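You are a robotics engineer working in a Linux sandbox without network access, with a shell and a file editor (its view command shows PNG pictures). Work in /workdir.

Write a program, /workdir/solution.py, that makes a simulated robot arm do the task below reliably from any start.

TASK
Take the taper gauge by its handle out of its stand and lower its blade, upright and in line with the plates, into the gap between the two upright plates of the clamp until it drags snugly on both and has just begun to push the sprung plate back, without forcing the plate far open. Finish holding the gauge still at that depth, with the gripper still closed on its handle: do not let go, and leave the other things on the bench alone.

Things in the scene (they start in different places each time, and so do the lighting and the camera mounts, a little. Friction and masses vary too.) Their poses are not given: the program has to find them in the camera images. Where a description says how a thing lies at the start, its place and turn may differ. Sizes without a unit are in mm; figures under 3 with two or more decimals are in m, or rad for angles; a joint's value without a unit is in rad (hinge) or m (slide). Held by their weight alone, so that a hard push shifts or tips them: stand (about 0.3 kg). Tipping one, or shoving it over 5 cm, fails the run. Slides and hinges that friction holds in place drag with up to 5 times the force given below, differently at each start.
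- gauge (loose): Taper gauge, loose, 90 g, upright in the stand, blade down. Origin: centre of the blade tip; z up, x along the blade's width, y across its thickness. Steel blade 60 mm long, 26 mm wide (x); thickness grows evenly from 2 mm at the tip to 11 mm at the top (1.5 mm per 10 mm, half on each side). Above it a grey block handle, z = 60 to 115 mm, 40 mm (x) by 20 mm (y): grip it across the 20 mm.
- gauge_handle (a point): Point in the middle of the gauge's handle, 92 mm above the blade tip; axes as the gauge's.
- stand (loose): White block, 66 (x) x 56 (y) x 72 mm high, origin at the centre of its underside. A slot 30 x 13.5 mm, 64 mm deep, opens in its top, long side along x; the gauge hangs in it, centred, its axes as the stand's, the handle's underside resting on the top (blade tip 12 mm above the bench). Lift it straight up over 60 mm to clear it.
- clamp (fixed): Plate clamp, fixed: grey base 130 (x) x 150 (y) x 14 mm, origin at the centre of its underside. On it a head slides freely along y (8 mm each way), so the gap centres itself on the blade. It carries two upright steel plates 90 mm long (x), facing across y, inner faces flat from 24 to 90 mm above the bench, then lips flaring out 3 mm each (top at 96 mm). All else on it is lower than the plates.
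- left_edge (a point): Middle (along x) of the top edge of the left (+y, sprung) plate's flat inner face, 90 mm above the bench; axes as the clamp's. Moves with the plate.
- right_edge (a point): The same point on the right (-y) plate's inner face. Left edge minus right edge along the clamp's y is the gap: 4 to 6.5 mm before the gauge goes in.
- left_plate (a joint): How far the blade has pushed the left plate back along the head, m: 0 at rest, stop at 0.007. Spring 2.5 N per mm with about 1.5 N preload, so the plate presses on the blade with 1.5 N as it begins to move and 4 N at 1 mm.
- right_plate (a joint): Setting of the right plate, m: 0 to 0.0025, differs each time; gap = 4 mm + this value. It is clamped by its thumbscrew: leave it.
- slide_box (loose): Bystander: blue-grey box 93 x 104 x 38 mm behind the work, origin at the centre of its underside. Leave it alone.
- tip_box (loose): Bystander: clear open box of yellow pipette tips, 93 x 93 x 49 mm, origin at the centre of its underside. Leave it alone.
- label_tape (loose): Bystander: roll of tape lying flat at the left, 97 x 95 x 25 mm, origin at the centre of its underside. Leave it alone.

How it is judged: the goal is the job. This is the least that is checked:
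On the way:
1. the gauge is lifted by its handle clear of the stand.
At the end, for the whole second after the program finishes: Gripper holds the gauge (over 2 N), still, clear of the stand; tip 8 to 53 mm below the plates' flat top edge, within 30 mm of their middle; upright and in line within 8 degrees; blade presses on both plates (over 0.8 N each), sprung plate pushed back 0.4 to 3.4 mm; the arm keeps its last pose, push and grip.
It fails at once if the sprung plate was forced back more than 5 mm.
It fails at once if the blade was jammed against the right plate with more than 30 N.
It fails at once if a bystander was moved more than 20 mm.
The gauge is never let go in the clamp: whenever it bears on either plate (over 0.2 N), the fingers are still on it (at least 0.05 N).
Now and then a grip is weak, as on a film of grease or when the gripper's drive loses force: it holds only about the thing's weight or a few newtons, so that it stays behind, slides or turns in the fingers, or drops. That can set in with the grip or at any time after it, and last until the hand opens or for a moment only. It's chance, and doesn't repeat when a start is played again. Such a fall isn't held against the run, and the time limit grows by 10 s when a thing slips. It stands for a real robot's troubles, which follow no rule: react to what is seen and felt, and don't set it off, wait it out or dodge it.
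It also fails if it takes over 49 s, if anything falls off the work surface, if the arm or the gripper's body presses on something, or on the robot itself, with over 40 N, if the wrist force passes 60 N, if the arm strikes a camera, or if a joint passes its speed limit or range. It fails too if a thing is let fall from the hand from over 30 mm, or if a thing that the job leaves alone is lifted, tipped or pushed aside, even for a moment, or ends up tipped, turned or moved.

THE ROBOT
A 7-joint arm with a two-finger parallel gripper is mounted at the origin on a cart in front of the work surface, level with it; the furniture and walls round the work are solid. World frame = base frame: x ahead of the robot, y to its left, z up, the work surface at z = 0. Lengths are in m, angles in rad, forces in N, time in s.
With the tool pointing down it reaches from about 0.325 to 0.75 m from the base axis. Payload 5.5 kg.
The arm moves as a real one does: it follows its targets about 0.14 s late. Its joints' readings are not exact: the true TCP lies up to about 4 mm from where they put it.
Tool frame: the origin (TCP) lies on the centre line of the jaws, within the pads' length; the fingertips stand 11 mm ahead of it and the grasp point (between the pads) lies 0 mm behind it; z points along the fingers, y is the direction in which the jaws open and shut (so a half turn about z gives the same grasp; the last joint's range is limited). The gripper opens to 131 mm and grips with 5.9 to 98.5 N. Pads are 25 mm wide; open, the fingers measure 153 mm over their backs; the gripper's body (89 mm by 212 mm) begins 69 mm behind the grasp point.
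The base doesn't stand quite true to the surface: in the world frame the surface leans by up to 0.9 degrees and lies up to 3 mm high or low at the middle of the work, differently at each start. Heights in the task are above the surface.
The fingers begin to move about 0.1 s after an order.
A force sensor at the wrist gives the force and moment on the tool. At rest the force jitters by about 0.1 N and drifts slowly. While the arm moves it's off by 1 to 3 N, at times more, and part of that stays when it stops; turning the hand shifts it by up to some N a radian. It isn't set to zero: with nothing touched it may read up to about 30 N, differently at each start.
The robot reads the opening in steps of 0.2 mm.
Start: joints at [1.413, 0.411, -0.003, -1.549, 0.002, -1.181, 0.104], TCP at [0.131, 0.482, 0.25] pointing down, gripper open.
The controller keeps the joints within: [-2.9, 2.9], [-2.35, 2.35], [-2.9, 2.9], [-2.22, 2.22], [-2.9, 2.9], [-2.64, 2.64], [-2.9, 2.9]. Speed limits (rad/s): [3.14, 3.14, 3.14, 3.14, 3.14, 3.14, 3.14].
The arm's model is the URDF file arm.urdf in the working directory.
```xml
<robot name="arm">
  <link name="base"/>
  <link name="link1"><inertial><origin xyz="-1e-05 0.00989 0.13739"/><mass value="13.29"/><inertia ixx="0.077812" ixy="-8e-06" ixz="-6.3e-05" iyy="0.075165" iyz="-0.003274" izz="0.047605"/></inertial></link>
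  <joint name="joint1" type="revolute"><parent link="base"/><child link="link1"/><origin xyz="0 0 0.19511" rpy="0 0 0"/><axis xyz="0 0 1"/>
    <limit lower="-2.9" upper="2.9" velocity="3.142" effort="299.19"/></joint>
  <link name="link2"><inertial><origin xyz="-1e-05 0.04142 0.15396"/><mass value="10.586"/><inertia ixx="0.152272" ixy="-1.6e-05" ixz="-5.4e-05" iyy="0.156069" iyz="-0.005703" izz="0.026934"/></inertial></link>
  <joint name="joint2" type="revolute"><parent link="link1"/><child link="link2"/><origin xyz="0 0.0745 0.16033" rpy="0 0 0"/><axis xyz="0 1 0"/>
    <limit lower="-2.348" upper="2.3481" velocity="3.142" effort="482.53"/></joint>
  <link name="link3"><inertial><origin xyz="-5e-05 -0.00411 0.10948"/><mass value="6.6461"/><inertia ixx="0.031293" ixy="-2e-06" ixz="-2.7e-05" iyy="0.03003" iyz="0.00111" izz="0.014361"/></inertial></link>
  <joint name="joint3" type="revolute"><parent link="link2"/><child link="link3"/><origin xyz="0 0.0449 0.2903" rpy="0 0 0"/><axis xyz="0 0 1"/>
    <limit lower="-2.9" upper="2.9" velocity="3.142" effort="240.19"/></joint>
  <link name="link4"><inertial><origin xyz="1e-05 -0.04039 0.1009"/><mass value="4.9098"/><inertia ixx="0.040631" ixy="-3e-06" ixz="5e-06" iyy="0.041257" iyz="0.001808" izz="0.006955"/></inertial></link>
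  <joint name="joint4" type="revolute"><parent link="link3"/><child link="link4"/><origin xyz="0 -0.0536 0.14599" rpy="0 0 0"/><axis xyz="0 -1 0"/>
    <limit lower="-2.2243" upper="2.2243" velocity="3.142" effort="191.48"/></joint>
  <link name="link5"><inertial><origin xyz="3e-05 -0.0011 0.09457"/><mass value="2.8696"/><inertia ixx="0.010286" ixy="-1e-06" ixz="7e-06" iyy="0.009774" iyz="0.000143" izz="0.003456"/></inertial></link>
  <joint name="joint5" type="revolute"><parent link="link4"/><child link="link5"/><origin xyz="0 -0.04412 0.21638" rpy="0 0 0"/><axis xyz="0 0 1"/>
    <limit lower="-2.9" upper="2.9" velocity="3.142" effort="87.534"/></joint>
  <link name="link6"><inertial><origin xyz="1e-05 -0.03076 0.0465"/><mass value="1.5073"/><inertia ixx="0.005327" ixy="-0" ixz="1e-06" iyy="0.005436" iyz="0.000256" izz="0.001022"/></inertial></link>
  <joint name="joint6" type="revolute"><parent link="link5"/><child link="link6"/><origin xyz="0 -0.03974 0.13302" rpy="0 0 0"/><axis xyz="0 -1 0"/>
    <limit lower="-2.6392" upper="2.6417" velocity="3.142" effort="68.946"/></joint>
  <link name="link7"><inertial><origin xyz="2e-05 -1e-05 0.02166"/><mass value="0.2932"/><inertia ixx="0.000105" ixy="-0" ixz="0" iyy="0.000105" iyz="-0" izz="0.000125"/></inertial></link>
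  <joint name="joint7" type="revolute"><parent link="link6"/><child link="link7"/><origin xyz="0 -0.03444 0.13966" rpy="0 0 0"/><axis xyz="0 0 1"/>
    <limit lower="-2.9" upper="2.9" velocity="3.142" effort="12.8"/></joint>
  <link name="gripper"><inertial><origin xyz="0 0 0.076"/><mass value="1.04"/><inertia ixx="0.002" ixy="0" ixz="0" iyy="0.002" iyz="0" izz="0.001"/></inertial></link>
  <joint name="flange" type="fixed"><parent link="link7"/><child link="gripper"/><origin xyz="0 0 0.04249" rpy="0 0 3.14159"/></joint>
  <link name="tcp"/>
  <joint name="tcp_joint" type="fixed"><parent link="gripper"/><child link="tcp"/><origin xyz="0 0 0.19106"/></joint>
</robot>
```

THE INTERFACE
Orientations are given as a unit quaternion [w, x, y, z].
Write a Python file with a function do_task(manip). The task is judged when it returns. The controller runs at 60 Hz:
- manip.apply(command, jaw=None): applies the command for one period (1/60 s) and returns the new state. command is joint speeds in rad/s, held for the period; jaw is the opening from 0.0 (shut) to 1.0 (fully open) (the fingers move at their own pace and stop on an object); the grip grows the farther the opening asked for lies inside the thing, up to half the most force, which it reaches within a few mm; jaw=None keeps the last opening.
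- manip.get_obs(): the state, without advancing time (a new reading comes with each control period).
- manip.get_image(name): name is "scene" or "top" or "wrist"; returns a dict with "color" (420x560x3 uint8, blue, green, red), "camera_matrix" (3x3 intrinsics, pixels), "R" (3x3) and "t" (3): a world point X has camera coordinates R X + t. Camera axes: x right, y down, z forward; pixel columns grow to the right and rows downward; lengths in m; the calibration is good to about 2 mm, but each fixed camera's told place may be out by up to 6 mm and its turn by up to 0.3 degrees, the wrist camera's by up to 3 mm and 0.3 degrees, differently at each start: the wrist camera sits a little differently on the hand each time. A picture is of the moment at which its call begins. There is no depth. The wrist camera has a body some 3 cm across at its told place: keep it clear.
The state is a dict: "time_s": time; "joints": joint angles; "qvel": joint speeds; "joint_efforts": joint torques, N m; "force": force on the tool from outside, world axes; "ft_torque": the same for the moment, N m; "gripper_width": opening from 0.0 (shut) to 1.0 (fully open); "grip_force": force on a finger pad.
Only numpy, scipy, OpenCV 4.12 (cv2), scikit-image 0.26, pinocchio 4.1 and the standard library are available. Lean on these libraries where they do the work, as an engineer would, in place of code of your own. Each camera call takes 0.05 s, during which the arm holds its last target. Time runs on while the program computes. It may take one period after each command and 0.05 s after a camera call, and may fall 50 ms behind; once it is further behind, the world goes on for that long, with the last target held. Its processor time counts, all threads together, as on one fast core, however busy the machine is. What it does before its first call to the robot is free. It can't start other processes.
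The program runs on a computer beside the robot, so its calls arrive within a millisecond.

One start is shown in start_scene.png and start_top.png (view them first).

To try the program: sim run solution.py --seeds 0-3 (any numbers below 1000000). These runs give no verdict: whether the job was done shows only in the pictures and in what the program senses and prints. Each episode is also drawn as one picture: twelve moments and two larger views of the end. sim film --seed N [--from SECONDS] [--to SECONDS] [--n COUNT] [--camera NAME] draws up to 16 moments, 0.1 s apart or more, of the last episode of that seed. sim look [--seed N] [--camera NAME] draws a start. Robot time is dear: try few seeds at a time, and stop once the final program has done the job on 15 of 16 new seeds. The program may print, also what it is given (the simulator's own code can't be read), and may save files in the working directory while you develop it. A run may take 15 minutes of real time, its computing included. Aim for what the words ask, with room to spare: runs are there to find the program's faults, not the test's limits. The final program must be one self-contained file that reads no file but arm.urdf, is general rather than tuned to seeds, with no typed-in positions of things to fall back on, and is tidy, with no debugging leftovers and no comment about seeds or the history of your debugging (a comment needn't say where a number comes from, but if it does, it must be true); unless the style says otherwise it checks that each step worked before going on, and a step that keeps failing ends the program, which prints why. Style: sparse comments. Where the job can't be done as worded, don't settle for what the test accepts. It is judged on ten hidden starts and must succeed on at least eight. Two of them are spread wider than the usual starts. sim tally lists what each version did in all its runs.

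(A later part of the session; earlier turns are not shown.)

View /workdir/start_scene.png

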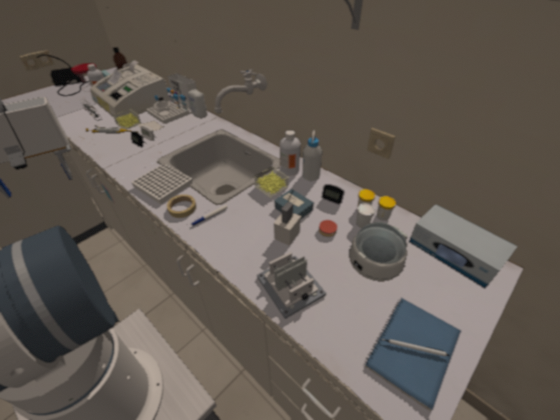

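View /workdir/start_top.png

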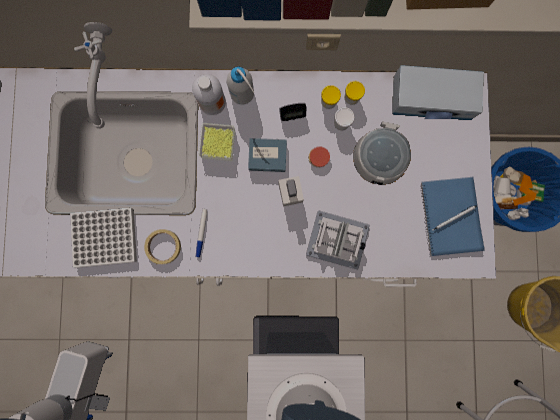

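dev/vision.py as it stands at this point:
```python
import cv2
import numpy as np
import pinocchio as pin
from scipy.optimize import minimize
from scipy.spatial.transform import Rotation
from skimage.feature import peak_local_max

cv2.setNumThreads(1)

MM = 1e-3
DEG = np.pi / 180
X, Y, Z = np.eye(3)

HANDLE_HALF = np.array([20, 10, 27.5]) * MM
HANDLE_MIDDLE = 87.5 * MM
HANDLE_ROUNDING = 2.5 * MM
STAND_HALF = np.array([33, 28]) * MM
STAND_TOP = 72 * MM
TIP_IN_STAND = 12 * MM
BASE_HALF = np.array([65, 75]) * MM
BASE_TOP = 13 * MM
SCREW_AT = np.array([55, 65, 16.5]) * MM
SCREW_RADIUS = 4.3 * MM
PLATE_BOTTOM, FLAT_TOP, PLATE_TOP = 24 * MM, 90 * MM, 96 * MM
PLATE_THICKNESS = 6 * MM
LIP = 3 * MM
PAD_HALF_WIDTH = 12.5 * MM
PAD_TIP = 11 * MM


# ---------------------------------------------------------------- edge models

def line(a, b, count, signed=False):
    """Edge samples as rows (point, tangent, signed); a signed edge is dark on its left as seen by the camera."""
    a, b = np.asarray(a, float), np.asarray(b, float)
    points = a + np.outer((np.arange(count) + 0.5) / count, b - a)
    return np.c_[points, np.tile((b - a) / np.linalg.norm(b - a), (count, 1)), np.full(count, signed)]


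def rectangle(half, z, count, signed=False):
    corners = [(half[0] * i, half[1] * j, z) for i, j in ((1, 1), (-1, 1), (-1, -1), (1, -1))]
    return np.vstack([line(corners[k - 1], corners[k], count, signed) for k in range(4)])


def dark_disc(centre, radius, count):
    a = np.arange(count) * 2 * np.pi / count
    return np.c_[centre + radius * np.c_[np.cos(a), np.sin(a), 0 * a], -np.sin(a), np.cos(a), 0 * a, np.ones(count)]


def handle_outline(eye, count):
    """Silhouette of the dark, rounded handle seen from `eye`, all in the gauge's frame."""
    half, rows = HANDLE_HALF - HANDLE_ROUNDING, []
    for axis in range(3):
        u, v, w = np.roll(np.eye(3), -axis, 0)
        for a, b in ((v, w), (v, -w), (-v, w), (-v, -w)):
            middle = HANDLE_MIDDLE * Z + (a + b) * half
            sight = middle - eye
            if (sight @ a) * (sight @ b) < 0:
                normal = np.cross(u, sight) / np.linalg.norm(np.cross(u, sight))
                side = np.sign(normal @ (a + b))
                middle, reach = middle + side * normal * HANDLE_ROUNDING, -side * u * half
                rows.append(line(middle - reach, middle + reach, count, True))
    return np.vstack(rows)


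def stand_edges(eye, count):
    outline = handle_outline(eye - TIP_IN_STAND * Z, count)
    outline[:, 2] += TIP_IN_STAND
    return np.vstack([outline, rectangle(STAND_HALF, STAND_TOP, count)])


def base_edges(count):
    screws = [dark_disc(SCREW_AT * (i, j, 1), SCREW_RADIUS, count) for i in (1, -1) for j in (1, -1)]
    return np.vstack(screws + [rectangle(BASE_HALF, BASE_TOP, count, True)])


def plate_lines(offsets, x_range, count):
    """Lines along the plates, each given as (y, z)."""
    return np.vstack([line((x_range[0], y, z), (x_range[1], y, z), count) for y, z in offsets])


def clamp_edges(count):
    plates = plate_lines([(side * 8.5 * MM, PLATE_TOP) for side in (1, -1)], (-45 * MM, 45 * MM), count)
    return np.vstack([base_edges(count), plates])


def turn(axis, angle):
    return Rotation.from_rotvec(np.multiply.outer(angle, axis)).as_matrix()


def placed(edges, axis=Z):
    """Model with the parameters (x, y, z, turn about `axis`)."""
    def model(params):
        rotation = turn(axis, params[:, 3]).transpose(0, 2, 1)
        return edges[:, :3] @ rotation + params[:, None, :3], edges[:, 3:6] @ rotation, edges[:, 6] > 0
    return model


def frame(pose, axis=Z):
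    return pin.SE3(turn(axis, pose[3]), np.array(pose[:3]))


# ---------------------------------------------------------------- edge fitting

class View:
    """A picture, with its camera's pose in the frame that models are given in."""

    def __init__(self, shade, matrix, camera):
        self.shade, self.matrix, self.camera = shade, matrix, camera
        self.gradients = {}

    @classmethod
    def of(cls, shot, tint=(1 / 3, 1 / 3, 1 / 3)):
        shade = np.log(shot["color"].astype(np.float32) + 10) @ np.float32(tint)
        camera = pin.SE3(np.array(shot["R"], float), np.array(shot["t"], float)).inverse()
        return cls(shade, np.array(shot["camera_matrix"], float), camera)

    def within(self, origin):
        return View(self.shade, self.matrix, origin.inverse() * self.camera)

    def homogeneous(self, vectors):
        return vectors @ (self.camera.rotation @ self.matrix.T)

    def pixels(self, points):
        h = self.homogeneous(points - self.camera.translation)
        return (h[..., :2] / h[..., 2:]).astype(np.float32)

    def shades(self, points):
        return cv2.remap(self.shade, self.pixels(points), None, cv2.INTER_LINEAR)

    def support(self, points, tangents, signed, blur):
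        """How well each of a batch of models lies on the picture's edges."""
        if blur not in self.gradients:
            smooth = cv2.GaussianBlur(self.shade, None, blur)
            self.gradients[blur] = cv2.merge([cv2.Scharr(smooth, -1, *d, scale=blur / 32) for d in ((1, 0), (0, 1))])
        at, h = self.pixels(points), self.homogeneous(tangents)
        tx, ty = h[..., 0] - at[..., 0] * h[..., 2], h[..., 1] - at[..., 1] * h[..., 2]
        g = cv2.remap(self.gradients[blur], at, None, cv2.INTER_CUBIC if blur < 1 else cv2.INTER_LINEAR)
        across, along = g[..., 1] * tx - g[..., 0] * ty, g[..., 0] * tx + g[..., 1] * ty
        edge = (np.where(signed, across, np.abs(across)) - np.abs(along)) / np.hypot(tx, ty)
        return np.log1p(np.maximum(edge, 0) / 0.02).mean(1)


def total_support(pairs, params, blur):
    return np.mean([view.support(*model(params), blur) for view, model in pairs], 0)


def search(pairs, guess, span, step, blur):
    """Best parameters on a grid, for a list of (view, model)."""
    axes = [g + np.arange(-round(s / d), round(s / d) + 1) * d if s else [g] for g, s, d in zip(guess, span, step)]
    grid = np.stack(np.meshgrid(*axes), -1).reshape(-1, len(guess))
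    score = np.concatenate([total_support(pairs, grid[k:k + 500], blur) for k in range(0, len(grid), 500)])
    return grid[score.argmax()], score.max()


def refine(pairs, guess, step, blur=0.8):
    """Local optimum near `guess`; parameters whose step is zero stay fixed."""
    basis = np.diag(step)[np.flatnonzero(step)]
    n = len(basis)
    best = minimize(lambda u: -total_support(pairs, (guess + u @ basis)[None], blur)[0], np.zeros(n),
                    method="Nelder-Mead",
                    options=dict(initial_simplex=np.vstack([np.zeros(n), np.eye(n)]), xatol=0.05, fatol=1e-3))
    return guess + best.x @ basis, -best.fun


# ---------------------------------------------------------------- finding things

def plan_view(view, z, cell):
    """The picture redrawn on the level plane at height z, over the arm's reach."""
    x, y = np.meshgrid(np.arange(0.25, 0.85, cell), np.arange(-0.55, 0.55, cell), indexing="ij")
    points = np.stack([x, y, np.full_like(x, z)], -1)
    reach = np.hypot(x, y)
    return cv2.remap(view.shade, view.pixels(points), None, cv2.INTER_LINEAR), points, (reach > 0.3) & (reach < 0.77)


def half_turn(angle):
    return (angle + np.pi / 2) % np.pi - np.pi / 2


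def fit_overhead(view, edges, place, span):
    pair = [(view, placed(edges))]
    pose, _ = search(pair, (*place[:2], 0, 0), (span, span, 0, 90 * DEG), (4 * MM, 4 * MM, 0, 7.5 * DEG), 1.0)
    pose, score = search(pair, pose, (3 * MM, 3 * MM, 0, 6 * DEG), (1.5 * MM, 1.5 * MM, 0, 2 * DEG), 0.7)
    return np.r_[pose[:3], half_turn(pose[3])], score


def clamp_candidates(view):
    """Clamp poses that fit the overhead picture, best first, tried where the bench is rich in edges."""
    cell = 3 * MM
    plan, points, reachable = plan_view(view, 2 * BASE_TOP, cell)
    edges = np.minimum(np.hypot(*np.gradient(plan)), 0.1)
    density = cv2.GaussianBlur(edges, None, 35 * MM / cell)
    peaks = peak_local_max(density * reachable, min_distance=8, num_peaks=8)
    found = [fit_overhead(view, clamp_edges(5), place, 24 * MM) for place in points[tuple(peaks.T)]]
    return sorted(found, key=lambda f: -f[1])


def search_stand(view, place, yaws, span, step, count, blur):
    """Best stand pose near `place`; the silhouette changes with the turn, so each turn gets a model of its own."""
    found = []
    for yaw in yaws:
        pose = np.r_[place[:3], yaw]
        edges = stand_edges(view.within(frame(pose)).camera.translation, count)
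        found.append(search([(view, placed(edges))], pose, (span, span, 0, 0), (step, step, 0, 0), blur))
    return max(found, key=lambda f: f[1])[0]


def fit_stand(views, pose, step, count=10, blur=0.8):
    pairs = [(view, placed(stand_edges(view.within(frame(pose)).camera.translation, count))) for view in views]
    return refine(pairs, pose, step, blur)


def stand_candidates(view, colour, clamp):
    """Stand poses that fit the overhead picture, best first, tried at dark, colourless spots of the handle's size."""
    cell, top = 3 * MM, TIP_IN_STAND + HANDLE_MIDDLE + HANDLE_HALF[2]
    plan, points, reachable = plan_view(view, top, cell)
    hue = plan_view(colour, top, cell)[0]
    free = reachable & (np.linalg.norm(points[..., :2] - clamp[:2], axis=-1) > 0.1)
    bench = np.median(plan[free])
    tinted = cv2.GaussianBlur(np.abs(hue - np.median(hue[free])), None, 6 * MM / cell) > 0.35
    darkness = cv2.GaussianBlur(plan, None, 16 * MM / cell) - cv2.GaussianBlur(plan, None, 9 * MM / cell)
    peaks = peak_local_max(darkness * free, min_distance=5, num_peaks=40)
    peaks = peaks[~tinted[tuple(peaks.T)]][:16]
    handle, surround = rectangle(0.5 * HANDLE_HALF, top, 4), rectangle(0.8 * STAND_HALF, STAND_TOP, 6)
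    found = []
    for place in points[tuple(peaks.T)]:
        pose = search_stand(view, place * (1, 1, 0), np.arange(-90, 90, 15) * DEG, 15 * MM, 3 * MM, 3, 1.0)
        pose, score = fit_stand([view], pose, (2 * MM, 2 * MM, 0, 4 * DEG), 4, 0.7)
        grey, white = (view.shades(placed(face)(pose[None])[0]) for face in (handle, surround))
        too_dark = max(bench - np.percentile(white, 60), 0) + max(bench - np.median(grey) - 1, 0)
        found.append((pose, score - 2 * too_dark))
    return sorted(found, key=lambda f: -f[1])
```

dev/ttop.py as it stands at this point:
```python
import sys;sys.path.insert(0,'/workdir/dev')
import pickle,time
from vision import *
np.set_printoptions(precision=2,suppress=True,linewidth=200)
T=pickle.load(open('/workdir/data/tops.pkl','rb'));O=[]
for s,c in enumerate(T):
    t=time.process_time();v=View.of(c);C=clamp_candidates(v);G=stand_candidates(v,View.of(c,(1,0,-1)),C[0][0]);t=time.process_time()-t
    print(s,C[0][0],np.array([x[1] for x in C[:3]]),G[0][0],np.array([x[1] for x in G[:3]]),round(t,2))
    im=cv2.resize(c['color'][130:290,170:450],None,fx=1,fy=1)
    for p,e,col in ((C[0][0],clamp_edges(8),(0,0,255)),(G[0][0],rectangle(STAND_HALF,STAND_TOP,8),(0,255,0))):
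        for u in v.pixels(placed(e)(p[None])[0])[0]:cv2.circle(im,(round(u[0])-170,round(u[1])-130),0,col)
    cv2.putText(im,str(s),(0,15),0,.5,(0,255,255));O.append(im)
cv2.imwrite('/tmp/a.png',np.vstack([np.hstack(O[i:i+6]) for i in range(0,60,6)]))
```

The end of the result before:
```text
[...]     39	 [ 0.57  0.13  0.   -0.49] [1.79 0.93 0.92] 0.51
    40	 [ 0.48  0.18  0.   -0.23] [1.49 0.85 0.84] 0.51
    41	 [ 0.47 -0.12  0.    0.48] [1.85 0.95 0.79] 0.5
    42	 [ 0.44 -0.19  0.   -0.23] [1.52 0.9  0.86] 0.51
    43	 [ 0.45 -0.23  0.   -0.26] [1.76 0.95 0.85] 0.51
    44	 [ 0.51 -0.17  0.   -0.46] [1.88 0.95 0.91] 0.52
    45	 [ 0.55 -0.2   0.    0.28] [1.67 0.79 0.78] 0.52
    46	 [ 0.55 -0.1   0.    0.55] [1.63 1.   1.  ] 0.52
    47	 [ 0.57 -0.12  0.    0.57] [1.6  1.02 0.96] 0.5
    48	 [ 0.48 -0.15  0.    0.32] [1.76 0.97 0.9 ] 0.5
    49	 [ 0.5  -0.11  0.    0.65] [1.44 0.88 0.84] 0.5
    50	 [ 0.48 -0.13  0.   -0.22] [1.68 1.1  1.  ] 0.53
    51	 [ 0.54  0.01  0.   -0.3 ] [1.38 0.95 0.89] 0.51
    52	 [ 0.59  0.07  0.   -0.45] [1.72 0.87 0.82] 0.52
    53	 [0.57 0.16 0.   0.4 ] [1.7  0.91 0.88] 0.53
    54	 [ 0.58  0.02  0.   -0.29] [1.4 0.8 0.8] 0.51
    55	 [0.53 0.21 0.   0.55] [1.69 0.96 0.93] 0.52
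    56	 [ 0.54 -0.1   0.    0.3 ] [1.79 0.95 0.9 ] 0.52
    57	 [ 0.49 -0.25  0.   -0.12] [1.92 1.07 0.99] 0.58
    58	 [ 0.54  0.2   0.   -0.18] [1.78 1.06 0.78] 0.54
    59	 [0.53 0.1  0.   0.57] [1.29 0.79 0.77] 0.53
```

```bash
cd /workdir; python3 - <<'E'
s=open('dev/vision.py').read()
s=s.replace("middle = HANDLE_MIDDLE * Z + (a + b) * half","middle = (a + b) * half").replace("all in the gauge's frame","in the frame of the handle's middle")
s=s.replace("handle_outline(eye - TIP_IN_STAND * Z, count)","handle_outline(eye - HANDLE_IN_STAND * Z, count)").replace("outline[:, 2] += TIP_IN_STAND","outline[:, 2] += HANDLE_IN_STAND")
s=s.replace("TIP_IN_STAND = 12 * MM","HANDLE_IN_STAND = 12 * MM + HANDLE_MIDDLE").replace("TIP_IN_STAND + HANDLE_MIDDLE + HANDLE_HALF[2]","HANDLE_IN_STAND + HANDLE_HALF[2]")
s=s.replace("def base_edges(",'''def held_edges(view, pose):
    """What the wrist camera sees of a gauge held at `pose` in the hand's frame."""
    held = frame(pose, Y)
    edges = handle_outline(held.actInv(view.camera.translation), 14)
    edges[:, 6] = np.abs(edges[:, 4]) > 0.9
    x, y, z = HANDLE_HALF
    r = HANDLE_ROUNDING
    edges = np.vstack([edges, line((x - r, -y, z - r), (r - x, -y, z - r), 14),
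                       line((x - r / 3, r - y, z - r / 3), (x - r / 3, y - r, z - r / 3), 6),
                       line((BLADE_HALF_WIDTH, 3 * MM, -60 * MM), (BLADE_HALF_WIDTH, 1 * MM, -HANDLE_MIDDLE), 8)])
    points = edges[:, :3] @ held.rotation.T + held.translation
    behind_finger = (edges[:, 1] < r - y) & (edges[:, 2] < z - 2 * r) & (points[:, 0] < PAD_HALF_WIDTH)
    return edges[~behind_finger & (view.pixels(points)[:, 1] < LAST_FREE_ROW)]


def pad_edges(opening):
    """Tip and rear edges of the pads' inner faces in the hand's frame."""
    rows = []
    for y in (opening / 2, -opening / 2):
        corners = [(PAD_HALF_WIDTH, y, -PAD_TIP), (-PAD_HALF_WIDTH, y, -PAD_TIP), (-PAD_HALF_WIDTH, y, PAD_TIP)]
        corners = corners[::-1] if y > 0 else corners
        rows += [line(a, b, 16, True) for a, b in zip(corners, corners[1:])]
    return np.vstack(rows)


def base_edges(''')
s=s.replace("def frame(",'''def plates(left, right):
    """Model with the parameters (y of the gap's middle, gap); each plate's edges are given from its inner face."""
    edges = np.vstack([left, right])
    side = np.r_[np.ones(len(left)), -np.ones(len(right))]

    def model(params):
        points = edges[:, :3] + (params[:, :1] + side * params[:, 1:] / 2)[..., None] * Y
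        return points, edges[:, 3:6], edges[:, 6] > 0
    return model


def frame(''')
s=s.replace("PAD_TIP = 11 * MM\n","PAD_TIP = 11 * MM\nBLADE_HALF_WIDTH = 13 * MM\nLAST_FREE_ROW = 322\n")
open('dev/vision.py','w').write(s)
E
cat > dev/t3.py <<'E'
import sys;sys.path.insert(0,'/workdir/dev')
import pickle,time
from vision import *
np.set_printoptions(precision=2,suppress=True,linewidth=200)
S,L=pickle.load(open('/workdir/data/p3.pkl','rb'))
FLIP=pin.SE3(np.diag([1.,-1,-1]),np.zeros(3))
hand=lambda i:pin.SE3(S[i]['tcp'])*FLIP
def draw(c,v,pts,x,y,w=100,h=200,f=4):
    im=cv2.convertScaleAbs(cv2.resize(c['color'][y:y+h,x:x+w],None,fx=f,fy=f,interpolation=cv2.INTER_CUBIC),alpha=2)
    for u in v.pixels(pts)[0]:cv2.circle(im,tuple(np.round((u-(x,y)+.5)*f-.5).astype(int)),1,(0,0,255),-1)
    return im
for i in (1,2,3,7,8,9):
    v=View.of(S[i],(-1,0,1)).within(hand(i));pr=[(v,placed(pad_edges(S[i]['obs']['gripper_width']*.131)))]
    p,s=search(pr,np.zeros(4),[5*MM]*3+[0],[MM]*4,1.2);p,s=refine(pr,p,[MM,MM,MM,0]);print('pad',i,p*1e3,s)
    if i==1:cv2.imwrite('/tmp/b.png',draw(S[i],v,pr[0][1](p[None])[0],30,230,400,110))
O=[]
for i in (6,7,8):
    v=View.of(S[i]);t=time.time();p=search_stand(v,np.array([.42,-.14,0]),np.arange(-30,-5,5)*DEG,18*MM,2*MM,6,2);p,s=fit_stand([v],p,[MM,MM,2*MM,DEG]);print('stand',i,p*1e3,s,time.time()-t)
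    if i==7:O.append(draw(S[i],v,placed(stand_edges(v.within(frame(p)).camera.translation,10))(p[None])[0],240,60))
for i in list(range(10,15))+list(range(16,24)):
    v=View.of(S[i]).within(hand(i));p=np.array([0,0,-4.5*MM,0]);t=time.time();pr=[(v,placed(held_edges(v,p),Y))]
    p,s=search(pr,p,[3*MM,2*MM,4*MM,0],[MM,MM,MM,0],1.2);p,s=refine(pr,p,[MM,MM,MM,DEG]);print('held',i,p*1e3,s,time.time()-t)
    if i in(12,19):O.append(draw(S[i],v,pr[0][1](p[None])[0],195,135))
for i in (2,3,4,5):
    v=View.of(S[i]);c,s=refine([(v,placed(base_edges(12)))],np.array([.5761,-.0054,.002,-.333]),[MM,MM,2*MM,DEG]);w=v.within(frame(c));print(c*1e3,w.camera.translation*1e3)
    for nm,y,z in (('outer',6*MM,PLATE_TOP),('bottom',0,PLATE_BOTTOM)):
        m=plates(plate_lines([(y,z)],(-.04,.04),30),plate_lines([(-y,z)],(-.04,.04),30))
        p,s=search([(w,m)],(0,.005),(.009,.003),(.2*MM,.2*MM),.7);print(nm,p*1e3,s)
    if i==4:O.append(draw(S[i],w,m(p[None])[0],240,120))
cv2.imwrite('/tmp/a.png',np.vstack([np.hstack(O),cv2.imread('/tmp/b.png')]))
E
python3 dev/t3.py
```

View /tmp/a.png

```text
pad 1 [-1.1  -1.43  2.3   0.  ] 2.4945292115322446
pad 2 [-1.23 -1.27  2.23  0.  ] 2.433604643690904
pad 3 [-1.24 -1.26  2.28  0.  ] 2.4279351374013087
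pad 7 [-1.1  -1.4   2.39  0.  ] 2.492013576509182
pad 8 [-1.46 -1.22  2.97  0.  ] 2.4376186905387245
pad 9 [-1.32 -1.3   3.27  0.  ] 2.420840872450282
stand 6 [ 425.71 -152.75   -2.01 -262.03] 1.564352549349391 0.025141477584838867
stand 7 [ 425.48 -153.26   -0.67 -262.4 ] 1.4813861348488755 0.024900197982788086
stand 8 [ 424.92 -152.23   -2.89 -267.51] 1.3711472910181899 0.02368474006652832
held 10 [-1.94 -1.01 -9.21 27.85] 1.3925652258195016 0.011205911636352539
held 11 [-1.89 -1.03 -9.14 26.93] 1.3106754678864645 0.009746074676513672
held 12 [-1.8  -1.03 -8.85 16.47] 1.545946592065703 0.011674642562866211
held 13 [-1.87 -1.18 -8.38  6.97] 1.30064831228353 0.011607885360717773
held 14 [-1.81 -1.11 -8.56 12.09] 1.2579823714976557 0.011393547058105469
held 16 [-2.18 -0.97 -9.93 17.6 ] 1.2471258403327026 0.013152360916137695
held 17 [-2.19 -1.07 -9.08  2.51] 1.2052050226627178 0.013053655624389648
held 18 [-2.   -1.11 -7.99 -3.83] 1.2083549535398739 0.010589599609375
held 19 [-1.79 -0.96 -9.26 22.76] 1.2382352726986512 0.013207435607910156
held 20 [-1.67 -1.08 -8.82 24.75] 1.214511040685592 0.01195216178894043
held 21 [-1.75 -1.09 -8.84 19.12] 1.2333102158000582 0.011688232421875
held 22 [-1.62 -1.08 -8.78 25.19] 1.249817170226449 0.012231588363647461
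held 23 [-1.68 -1.06 -8.98 22.57] 1.265283612378999 0.012250185012817383
[ 575.42   -4.54   -0.66 -339.24] [ 41.25  -1.61 394.91]
outer [-1.4  3.4] 1.0767114062404597
bottom [-7.   7.4] 1.186075326205858
[ 575.11   -5.07   -0.2  -340.78] [ 42.46  -0.5  314.38]
outer [-1.4  3.4] 1.1135985900273389
bottom [-3.6  2.2] 1.2363343317744548
[ 575.7    -5.28    0.4  -337.86] [ 81.24  -1.31 313.93]
outer [-1.4  3.4] 1.0368763765858813
bottom [-0.6  3.6] 1.3759902459303153
[ 575.82   -4.68    0.8  -340.49] [ 81.14  -1.87 372.74]
outer [-1.4  3.6] 1.0272471558065066
bottom [-0.6  3.8] 1.3720018600334412
```

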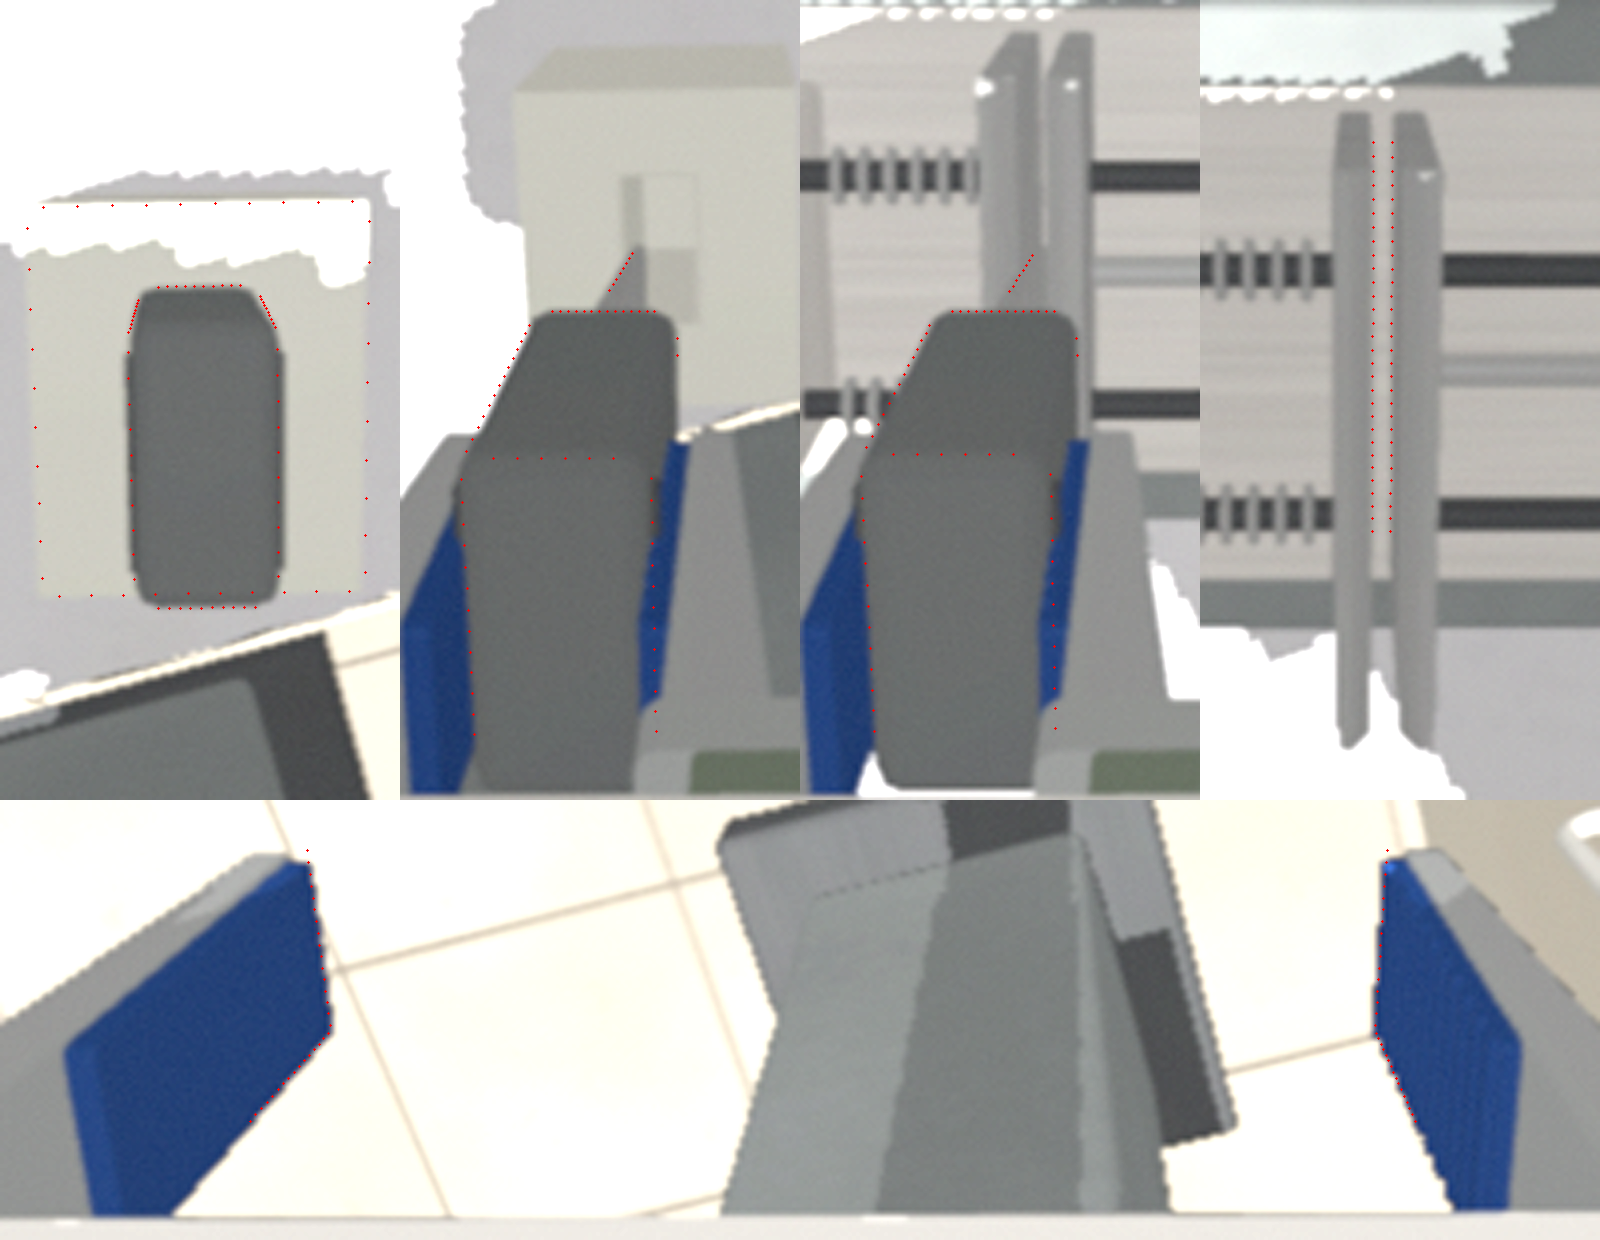

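```bash
cd /workdir; python3 - <<'E'
s=open('dev/vision.py').read()
s=s.replace("np.vstack([edges, line((x - r, -y, z - r), (r - x, -y, z - r), 14),\n                       line(","np.vstack([edges, line(")
s=s.replace("behind_finger = (edges[:, 1] < r - y) & (edges[:, 2] < z - 2 * r) & (points[:, 0] < PAD_HALF_WIDTH)","behind_finger = (edges[:, 1] < r - y) & (points[:, 0] < PAD_HALF_WIDTH - 4 * MM)")
s=s.replace("PLATE_THICKNESS = 6 * MM","PLATE_THICKNESS = 5.6 * MM")
i=s.index("def plates(");j=s.index("def frame(")
s=s[:i]+'''def plates(left, right):
    """Model with the parameters (y of the gap's middle, gap, lean); each plate's edges are given from its inner face."""
    edges = np.vstack([left, right])
    side = np.r_[np.ones(len(left)), -np.ones(len(right))]
    shifts = np.array([side * side, side / 2, edges[:, 2] - FLAT_TOP])

    def model(params):
        return edges[:, :3] + (params @ shifts)[..., None] * Y, edges[:, 3:6], edges[:, 6] > 0
    return model


def along_plate(y, z, start, end, signed=False):
    return line((start * MM, y, z), (end * MM, y, z), abs(end - start) // 2, signed)


PLATES_FROM_ABOVE = plates(
    np.vstack([along_plate(PLATE_THICKNESS, PLATE_TOP, -42, 42), along_plate(0, PLATE_BOTTOM, -42, 42, True)]),
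    np.vstack([along_plate(-PLATE_THICKNESS, PLATE_TOP, -42, 42), along_plate(0, PLATE_BOTTOM, 42, -42, True)]))
PLATES_BESIDE_GAUGE = plates(
    along_plate(PLATE_THICKNESS, PLATE_TOP, 14, 44),
    along_plate(-PLATE_THICKNESS, PLATE_BOTTOM, -10, 42, True))


'''+s[j:]
open('dev/vision.py','w').write(s)
E
head -12 dev/t3.py > dev/t4.py; cat >> dev/t4.py <<'E'
for i in (2,3,4,5):
    v=View.of(S[i]);c,s=refine([(v,placed(base_edges(12)))],np.array([.5761,-.0054,.002,-.333]),[MM,MM,2*MM,DEG]);w=v.within(frame(c))
    pr=[(w,PLATES_FROM_ABOVE)];t=time.time()
    p,s=search(pr,(0,5.25*MM,0),(9*MM,1.5*MM,DEG),(.5*MM,.5*MM,.5*DEG),.8);p,s=refine(pr,p,(.3*MM,.3*MM,.3*DEG),.7);print(p*1e3,s,time.time()-t)
O=[]
for i in [13,14]+list(range(16,24)):
    w=View.of(S[i]).within(frame(c));pr=[(w,PLATES_BESIDE_GAUGE)]
    q,s=search(pr,p+(0,2*MM,0),(3*MM,3.5*MM,0),(.4*MM,.4*MM,0),.8);q,s=refine(pr,q,(.3*MM,.3*MM,0),.7)
    z=S[i]['tcp'][2,3]*1e3;print(i,z,max(0,170.8-z)*.15,q*1e3,s)
    if i in(14,18,20,23):O.append(draw(S[i],w,PLATES_BESIDE_GAUGE(q[None])[0],195,135))
    v=View.of(S[i]).within(hand(i));h=np.array([-2*MM,-MM,-8.5*MM,0]);pr=[(v,placed(held_edges(v,h),Y))];h,s=refine(pr,h,[MM,MM,MM,DEG]);print('      held',h*1e3,s)
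cv2.imwrite('/tmp/a.png',np.hstack(O))
E
python3 dev/t4.py
```

View /tmp/a.png

```text
  File "/workdir/dev/t4.py", line 13
    for i in (2,3,4,5):
    ^^^
IndentationError: expected an indented block after 'for' statement on line 12
```

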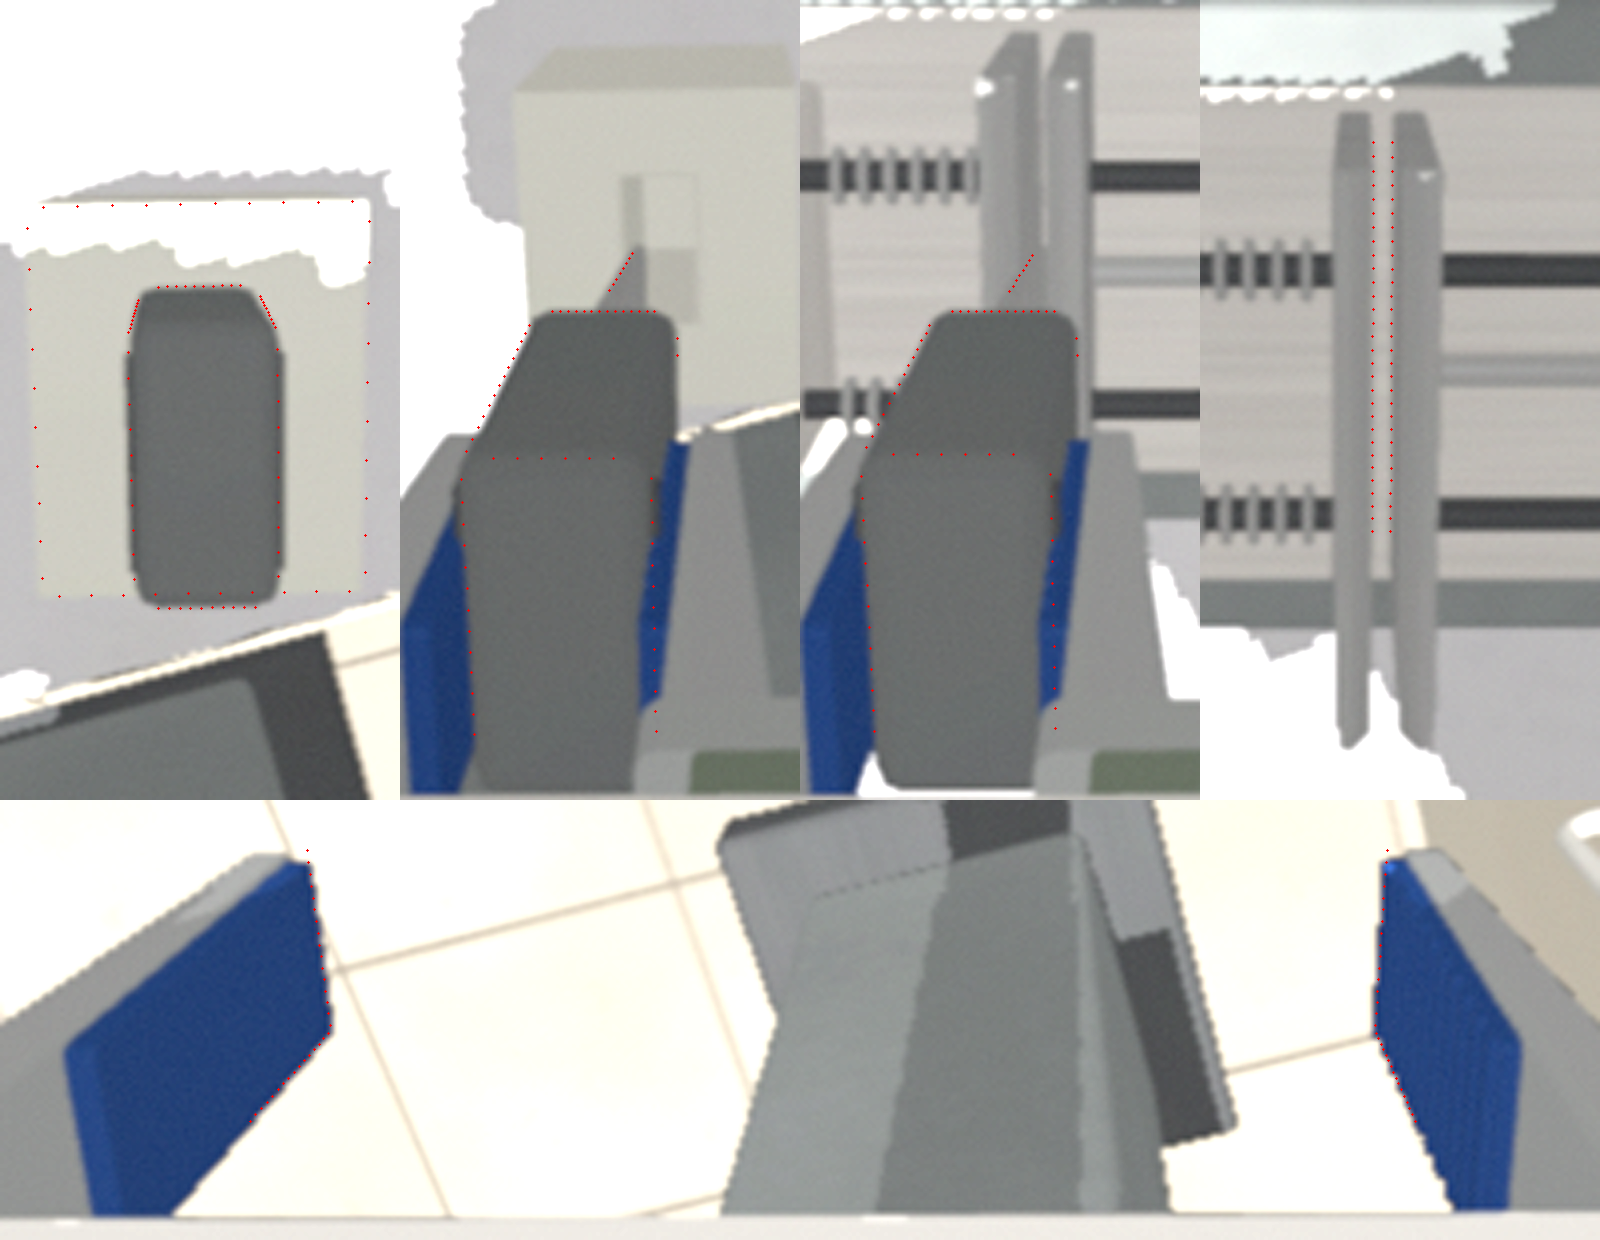

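```bash
cd /workdir; sed -i '12d' dev/t4.py; python3 dev/t4.py
```

View /tmp/a.png

```text
[ -1.25   3.6  -15.56] 0.9983493320351416 0.02940082550048828
[ -1.45   3.93 -11.77] 1.0820707662849223 0.02557849884033203
[ -1.32   4.05 -12.01] 1.2431928917302872 0.029181957244873047
[ -1.31   3.93 -11.81] 1.179946207149057 0.026770353317260742
13 209.5478275584142 0.0 [ -1.47   3.44 -11.81] 1.0387696074964083
      held [-1.71 -1.2  -8.26 12.25] 1.4259670309772063
14 194.20758859335558 0.0 [ -1.68   3.42 -11.81] 1.0296438930528429
      held [-1.94 -0.99 -9.26 16.61] 1.3826715080883438
16 189.36205096246252 0.0 [ -1.71   3.28 -11.81] 1.0431347452761415
      held [-2.03 -1.02 -8.84 10.18] 1.334145689925579
17 181.37496061955275 0.0 [ -3.3    3.35 -11.81] 1.0301261725895374
      held [-2.   -1.11 -8.71  7.55] 1.3064298595674892
18 173.84397128415395 0.0 [ -3.78   3.33 -11.81] 1.0254535752564673
      held [-2.27 -0.91 -8.87 -0.74] 1.3218771449093305
19 166.44333704187963 0.6534994437180571 [ -4.18   3.8  -11.81] 1.0176005977583944
      held [ -2.27  -0.73 -10.33  19.36] 1.3491973778919693
20 158.94691896645577 1.7779621550316362 [ -4.34   4.82 -11.81] 1.025722498075459
      held [-1.89 -0.96 -9.14 20.11] 1.3154671753500258
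21 151.42977945016483 2.905533082475277 [ -3.86   5.82 -11.81] 0.9867117159700758
      held [-1.8  -1.07 -8.73 19.06] 1.3396371090531118
22 143.9129097101522 4.03306354347717 [ -3.69   7.1  -11.81] 0.9605685064542084
      held [-1.69 -1.07 -8.71 21.97] 1.3594715653934457
23 142.2553273821488 4.281700892677681 [ -3.69   7.46 -11.81] 0.949086132394206
      held [-1.78 -1.04 -8.89 19.63] 1.374610523500072
```

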